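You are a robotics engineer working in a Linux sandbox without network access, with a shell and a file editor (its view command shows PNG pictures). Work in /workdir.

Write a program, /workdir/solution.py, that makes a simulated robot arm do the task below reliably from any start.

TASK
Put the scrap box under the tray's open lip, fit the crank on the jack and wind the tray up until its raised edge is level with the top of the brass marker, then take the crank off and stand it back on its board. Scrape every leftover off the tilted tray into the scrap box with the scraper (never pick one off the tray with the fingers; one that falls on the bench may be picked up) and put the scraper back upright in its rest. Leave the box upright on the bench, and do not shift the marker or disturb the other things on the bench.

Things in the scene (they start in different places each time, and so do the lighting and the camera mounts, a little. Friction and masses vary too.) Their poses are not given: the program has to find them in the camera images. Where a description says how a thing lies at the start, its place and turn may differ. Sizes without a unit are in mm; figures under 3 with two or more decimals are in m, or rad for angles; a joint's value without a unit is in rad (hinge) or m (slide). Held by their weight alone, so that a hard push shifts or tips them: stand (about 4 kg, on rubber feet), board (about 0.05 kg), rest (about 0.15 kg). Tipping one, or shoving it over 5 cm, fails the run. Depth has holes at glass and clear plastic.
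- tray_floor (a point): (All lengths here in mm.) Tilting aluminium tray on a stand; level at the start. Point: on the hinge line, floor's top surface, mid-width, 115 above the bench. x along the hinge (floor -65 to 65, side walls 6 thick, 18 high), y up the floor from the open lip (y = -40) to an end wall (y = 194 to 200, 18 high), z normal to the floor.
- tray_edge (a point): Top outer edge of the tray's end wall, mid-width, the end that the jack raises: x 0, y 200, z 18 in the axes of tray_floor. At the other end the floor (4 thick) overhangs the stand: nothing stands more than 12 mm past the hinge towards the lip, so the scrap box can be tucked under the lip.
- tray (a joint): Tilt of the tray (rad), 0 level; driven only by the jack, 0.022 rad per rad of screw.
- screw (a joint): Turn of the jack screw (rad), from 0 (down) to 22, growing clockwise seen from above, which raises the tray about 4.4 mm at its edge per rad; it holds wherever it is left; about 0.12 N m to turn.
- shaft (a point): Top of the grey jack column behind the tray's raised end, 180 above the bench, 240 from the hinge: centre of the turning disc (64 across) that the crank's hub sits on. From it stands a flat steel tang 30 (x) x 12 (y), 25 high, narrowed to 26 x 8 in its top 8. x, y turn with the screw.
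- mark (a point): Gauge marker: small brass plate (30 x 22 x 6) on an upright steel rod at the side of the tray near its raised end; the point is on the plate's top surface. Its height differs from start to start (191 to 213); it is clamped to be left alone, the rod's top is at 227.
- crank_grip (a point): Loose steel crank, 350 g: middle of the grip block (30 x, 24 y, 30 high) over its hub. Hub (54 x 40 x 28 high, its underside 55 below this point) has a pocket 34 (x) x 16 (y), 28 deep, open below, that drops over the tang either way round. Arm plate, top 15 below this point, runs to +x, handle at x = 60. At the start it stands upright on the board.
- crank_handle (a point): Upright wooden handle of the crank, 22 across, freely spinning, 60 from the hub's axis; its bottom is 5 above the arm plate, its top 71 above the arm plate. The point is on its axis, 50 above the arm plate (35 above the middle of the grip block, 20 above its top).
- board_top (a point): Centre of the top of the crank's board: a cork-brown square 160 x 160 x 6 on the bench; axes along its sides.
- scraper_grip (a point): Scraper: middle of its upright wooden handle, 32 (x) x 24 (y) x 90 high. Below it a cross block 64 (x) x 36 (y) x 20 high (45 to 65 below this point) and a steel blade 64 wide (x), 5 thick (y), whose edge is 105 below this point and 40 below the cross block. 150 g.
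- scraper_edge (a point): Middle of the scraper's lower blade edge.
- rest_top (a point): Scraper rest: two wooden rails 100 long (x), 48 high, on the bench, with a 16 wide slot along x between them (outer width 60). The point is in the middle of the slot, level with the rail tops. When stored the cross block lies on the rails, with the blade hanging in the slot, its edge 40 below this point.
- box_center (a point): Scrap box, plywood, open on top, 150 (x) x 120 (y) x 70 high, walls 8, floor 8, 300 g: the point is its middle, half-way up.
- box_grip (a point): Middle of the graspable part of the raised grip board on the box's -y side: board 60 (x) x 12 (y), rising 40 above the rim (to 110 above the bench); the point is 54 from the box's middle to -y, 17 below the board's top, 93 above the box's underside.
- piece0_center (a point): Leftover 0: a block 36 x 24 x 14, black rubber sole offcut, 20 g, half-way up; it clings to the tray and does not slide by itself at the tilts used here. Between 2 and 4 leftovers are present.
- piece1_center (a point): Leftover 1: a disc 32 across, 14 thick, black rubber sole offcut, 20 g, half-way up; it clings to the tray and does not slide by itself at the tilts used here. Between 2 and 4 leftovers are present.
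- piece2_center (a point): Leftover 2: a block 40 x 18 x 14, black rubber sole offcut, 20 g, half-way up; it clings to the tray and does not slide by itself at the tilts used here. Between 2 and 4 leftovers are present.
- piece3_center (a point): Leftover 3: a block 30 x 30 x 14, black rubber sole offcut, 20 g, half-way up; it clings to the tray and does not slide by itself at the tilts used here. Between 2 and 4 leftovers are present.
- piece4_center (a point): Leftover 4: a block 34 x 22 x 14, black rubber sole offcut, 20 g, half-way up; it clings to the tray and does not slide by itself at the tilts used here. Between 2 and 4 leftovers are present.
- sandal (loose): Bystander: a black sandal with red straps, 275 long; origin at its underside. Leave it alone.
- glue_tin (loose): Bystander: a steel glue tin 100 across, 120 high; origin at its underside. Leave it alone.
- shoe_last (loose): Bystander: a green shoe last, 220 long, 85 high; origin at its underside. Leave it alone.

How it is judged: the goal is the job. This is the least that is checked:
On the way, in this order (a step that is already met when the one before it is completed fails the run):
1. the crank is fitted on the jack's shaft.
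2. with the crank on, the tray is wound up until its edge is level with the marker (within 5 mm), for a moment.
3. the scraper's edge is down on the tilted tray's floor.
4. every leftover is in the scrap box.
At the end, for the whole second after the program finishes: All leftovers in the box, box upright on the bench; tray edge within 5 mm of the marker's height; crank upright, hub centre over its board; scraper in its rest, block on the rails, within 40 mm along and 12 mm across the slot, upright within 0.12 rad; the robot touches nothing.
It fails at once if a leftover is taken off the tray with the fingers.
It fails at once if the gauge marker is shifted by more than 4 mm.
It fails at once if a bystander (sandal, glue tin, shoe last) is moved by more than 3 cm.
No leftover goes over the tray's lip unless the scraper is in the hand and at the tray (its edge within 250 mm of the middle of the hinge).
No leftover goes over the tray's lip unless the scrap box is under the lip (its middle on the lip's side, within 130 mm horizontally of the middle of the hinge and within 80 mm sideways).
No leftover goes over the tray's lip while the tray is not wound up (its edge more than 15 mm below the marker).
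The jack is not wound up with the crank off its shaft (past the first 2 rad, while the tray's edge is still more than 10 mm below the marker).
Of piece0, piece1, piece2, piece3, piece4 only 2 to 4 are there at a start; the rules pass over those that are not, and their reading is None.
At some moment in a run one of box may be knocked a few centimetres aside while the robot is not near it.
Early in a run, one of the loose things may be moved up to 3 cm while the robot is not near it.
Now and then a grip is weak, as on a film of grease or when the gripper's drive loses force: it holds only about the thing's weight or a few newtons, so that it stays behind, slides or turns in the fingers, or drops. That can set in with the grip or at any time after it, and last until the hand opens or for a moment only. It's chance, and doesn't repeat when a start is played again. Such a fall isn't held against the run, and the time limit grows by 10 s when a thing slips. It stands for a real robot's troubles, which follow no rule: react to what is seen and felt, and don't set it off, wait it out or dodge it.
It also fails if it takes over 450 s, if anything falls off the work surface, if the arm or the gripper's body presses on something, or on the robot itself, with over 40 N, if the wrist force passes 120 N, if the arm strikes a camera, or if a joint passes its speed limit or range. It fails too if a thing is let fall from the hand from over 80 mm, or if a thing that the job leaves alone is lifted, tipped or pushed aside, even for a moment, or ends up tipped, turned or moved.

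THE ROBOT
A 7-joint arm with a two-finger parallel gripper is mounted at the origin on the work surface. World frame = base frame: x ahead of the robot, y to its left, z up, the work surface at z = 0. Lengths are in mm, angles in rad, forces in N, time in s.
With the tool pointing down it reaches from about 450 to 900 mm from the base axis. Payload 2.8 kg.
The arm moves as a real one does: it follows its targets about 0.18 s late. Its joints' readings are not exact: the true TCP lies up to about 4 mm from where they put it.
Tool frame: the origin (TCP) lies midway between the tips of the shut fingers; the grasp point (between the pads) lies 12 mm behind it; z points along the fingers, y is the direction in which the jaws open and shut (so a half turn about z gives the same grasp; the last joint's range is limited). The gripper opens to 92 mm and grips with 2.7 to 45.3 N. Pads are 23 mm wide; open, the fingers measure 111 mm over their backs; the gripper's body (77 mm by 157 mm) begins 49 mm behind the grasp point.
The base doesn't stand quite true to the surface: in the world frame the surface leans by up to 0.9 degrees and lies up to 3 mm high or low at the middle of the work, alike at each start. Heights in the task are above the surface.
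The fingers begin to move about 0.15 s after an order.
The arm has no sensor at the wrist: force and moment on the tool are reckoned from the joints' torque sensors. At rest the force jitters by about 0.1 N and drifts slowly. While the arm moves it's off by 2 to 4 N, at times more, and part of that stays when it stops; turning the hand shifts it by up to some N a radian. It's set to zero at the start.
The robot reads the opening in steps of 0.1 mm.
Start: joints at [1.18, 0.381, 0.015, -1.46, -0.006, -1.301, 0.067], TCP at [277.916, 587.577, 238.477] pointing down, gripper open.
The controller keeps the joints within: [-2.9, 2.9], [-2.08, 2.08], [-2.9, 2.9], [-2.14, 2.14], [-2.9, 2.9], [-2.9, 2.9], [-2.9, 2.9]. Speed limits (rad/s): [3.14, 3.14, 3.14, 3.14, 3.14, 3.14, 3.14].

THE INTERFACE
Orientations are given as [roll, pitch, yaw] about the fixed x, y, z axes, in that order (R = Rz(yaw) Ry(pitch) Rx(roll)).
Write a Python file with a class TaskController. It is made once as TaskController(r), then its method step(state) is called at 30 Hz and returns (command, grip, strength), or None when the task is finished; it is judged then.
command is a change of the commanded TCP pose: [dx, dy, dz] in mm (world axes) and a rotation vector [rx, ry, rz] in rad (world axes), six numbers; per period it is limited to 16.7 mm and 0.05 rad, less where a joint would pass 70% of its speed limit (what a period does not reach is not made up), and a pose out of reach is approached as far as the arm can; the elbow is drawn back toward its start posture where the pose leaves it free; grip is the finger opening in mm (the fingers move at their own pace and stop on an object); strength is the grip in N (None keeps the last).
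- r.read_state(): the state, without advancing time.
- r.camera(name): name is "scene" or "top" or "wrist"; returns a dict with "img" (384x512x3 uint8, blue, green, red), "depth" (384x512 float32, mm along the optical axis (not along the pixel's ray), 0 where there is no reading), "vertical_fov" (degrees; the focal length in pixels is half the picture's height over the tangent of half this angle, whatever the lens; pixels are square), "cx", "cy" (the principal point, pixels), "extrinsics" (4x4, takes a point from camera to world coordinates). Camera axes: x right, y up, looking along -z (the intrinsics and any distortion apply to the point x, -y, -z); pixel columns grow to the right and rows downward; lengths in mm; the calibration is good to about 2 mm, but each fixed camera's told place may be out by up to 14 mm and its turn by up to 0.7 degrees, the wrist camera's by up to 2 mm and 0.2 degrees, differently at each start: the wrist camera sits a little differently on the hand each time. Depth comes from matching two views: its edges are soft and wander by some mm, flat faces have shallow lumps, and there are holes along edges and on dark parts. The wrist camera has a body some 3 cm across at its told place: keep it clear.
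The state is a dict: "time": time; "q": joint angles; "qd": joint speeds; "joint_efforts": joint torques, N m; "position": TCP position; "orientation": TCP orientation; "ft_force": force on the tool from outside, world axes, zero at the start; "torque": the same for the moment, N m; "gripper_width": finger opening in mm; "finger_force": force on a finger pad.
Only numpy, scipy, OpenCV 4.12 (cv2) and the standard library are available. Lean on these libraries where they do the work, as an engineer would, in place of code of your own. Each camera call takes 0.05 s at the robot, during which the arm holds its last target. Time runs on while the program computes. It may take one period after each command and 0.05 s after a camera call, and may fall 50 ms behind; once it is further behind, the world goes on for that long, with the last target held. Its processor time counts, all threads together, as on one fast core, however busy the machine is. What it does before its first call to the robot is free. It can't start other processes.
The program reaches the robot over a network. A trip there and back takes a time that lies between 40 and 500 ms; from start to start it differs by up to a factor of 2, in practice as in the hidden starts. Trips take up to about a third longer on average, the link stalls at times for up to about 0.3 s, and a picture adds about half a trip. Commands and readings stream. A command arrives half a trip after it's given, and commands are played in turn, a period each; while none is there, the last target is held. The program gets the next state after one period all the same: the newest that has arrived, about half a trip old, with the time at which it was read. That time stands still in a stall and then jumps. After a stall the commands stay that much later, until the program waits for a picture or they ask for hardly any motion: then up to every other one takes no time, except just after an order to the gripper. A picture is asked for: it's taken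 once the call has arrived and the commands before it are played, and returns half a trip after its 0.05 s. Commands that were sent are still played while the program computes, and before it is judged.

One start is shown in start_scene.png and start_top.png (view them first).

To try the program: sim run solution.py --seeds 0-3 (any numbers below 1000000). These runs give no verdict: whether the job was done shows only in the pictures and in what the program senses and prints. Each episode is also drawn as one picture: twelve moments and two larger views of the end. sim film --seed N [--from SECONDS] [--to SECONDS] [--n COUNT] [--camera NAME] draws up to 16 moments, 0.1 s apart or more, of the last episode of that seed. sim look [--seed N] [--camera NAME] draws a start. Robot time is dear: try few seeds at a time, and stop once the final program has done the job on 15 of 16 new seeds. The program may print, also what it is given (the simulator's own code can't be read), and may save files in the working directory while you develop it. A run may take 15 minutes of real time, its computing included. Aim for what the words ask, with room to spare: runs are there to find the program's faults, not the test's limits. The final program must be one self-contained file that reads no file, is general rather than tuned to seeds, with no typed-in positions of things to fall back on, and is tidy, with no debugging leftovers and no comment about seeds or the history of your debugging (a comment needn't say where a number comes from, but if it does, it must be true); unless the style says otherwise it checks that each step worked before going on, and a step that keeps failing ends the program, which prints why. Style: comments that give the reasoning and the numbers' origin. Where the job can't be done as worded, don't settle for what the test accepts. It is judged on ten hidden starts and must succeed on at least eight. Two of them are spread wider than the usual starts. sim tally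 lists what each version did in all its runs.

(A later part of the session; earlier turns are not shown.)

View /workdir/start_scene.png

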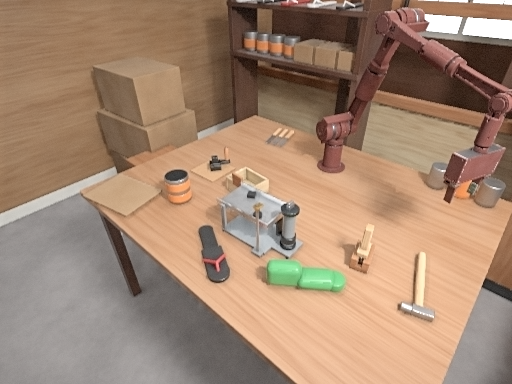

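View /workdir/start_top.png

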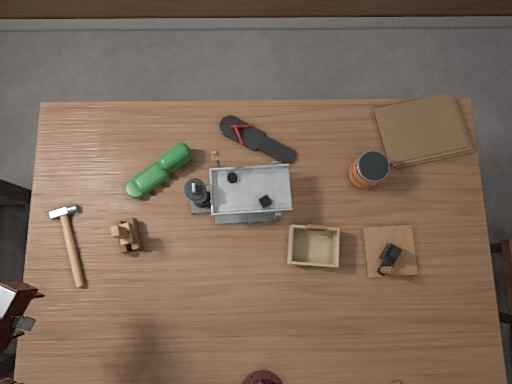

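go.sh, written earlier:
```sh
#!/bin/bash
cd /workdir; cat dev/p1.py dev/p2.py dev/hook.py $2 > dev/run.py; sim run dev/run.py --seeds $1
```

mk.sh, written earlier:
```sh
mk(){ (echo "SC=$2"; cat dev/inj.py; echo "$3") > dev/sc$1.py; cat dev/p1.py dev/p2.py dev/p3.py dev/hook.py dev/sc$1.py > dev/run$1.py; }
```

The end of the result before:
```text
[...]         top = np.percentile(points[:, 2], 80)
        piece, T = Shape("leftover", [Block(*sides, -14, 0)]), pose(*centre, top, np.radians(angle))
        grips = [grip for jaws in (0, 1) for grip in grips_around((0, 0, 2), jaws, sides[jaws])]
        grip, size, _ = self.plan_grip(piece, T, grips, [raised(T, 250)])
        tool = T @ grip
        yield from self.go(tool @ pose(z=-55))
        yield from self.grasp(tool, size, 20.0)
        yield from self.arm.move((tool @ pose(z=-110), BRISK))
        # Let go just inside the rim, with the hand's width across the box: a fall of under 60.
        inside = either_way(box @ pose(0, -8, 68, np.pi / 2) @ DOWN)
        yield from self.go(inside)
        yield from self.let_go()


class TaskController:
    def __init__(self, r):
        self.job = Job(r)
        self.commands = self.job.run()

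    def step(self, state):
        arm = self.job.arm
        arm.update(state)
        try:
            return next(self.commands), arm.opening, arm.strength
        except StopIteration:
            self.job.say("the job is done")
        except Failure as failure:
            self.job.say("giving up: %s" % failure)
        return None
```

View /workdir/pics/film_110_100.png

```bash
cd /workdir && cat dev/go.sh dev/show.py dev/mk.sh; ls dev; cat dev/hook.py 2>/dev/null
```

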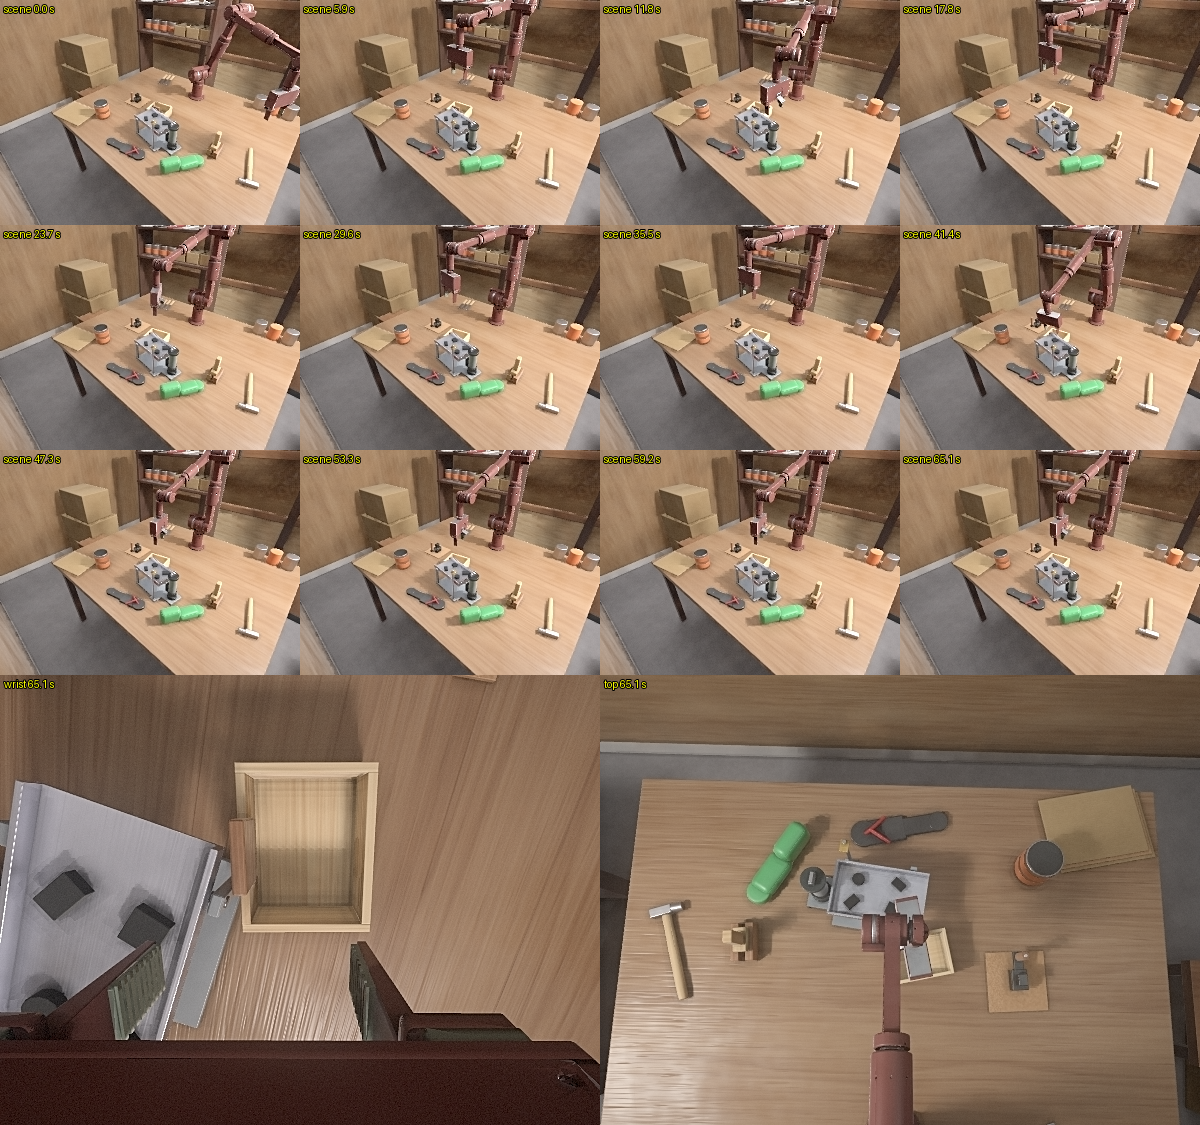

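```text
#!/bin/bash
cd /workdir; cat dev/p1.py dev/p2.py dev/p3.py dev/hook.py $2 > dev/run.py; sim run dev/run.py --seeds $1
import sys,pickle,numpy as np,cv2
ims=[]
for i in map(int,sys.argv[2:]):
    im=pickle.load(open('data/%s_%d.pkl'%(sys.argv[1],i),'rb'))['view'][0]['img'].copy(); cv2.putText(im,str(i),(5,20),0,.7,(0,255,255),2); ims.append(im)
n=4 if len(ims)>6 else 3 if len(ims)>4 else 2
while len(ims)%n: ims.append(ims[0]*0)
cv2.imwrite('m.png',np.vstack([np.hstack(ims[i:i+n]) for i in range(0,len(ims),n)]))
mk(){ (echo "SC=$2"; cat dev/inj.py; echo "$3") > dev/sc$1.py; cat dev/p1.py dev/p2.py dev/p3.py dev/hook.py dev/sc$1.py > dev/run$1.py; }
build.sh
ends.py
ex1.py
go.sh
hook.py
inj.py
k.py
lg.py
mk.sh
o1.txt
o2.txt
o3.txt
o4.txt
p1.py
p2.py
p3.py
run.py
run1.py
run2.py
run3.py
run4.py
sc1.py
sc2.py
sc3.py
sc4.py
show.py
snap.py
t1.py
t2.py
t3.py
t4.py
t5.py
t6.py
t7.py
t8.py
tops.txt
v1.py
v2.py
weak.py

# ---- development hook
import pickle, os, traceback
np.set_printoptions(precision=2,suppress=True,linewidth=200)
_TC=TaskController; _cur=[None]
def _f(a):
    if isinstance(a,np.ndarray) and a.shape==(4,4):
        r=Rotation.from_matrix(a[:3,:3]).as_euler('xyz'); return '<%.1f %.1f %.1f | %.3f %.3f %.3f>'%(*a[:3,3],*r)
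    if isinstance(a,(float,np.floating)): return '%.2f'%a
    return str(a).replace('array','')
def _w(l): open('/workdir/data/%s.txt'%_cur[0].n,'a').write(l+'\n')
def trace(*a):
    c=_cur[0]; line='%5.1f   #%d '%(c.job.arm.state['time'],len(c.views)-1)+' '.join(_f(x) for x in a); _w(line)
_say=Job.say
def _s(self,t): _w('%5.1f ** %s'%(self.arm.state['time'],t)); _say(self,t)
Job.say=_s
_vi=View.__init__
def _v(self,shot,camera,tool=None,opening=0.0):
    c=_cur[0]
    if not c.views:
        import zlib; c.n='%08x'%zlib.crc32(np.round(camera).tobytes()+str(shot['cx']).encode()); print('data',c.n); open('/workdir/data/%s.txt'%c.n,'w')
    j=c.job; pickle.dump(dict(view=(shot,camera,tool,opening),stand=j.stand,tray=j.tray,jack=j.jack,map=j.map,bg=j.background,where={k.name:v for k,v in j.where.items()}),open('/workdir/data/%s_%d.pkl'%(c.n,len(c.views)),'wb'))
    c.views.append(0); _vi(self,shot,camera,tool,opening)
View.__init__=_v
class TaskController(_TC):
    def __init__(s,r):
        super().__init__(r); _cur[0]=s; s.views=[]; s.log=[]; s.lines=[]
    def step(s,st):
        try: out=super().step(st)
        except Exception: traceback.print_exc(); print(traceback.format_exc()); out=None
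        a=s.job.arm
        s.log.append(np.r_[st['time'],a.target[:3,3],a.measured()[:3,3],st['ft_force'],st['gripper_width'],st['finger_force'],a.opening,st['torque'],st['q']])
        if st['time']>445: out=None
        if out is None:
            pickle.dump(dict(log=np.array(s.log)),open('/workdir/data/%s.pkl'%s.n,'wb'))
            return None
        return inject(s,st,out)
def inject(s,st,out): return out
```

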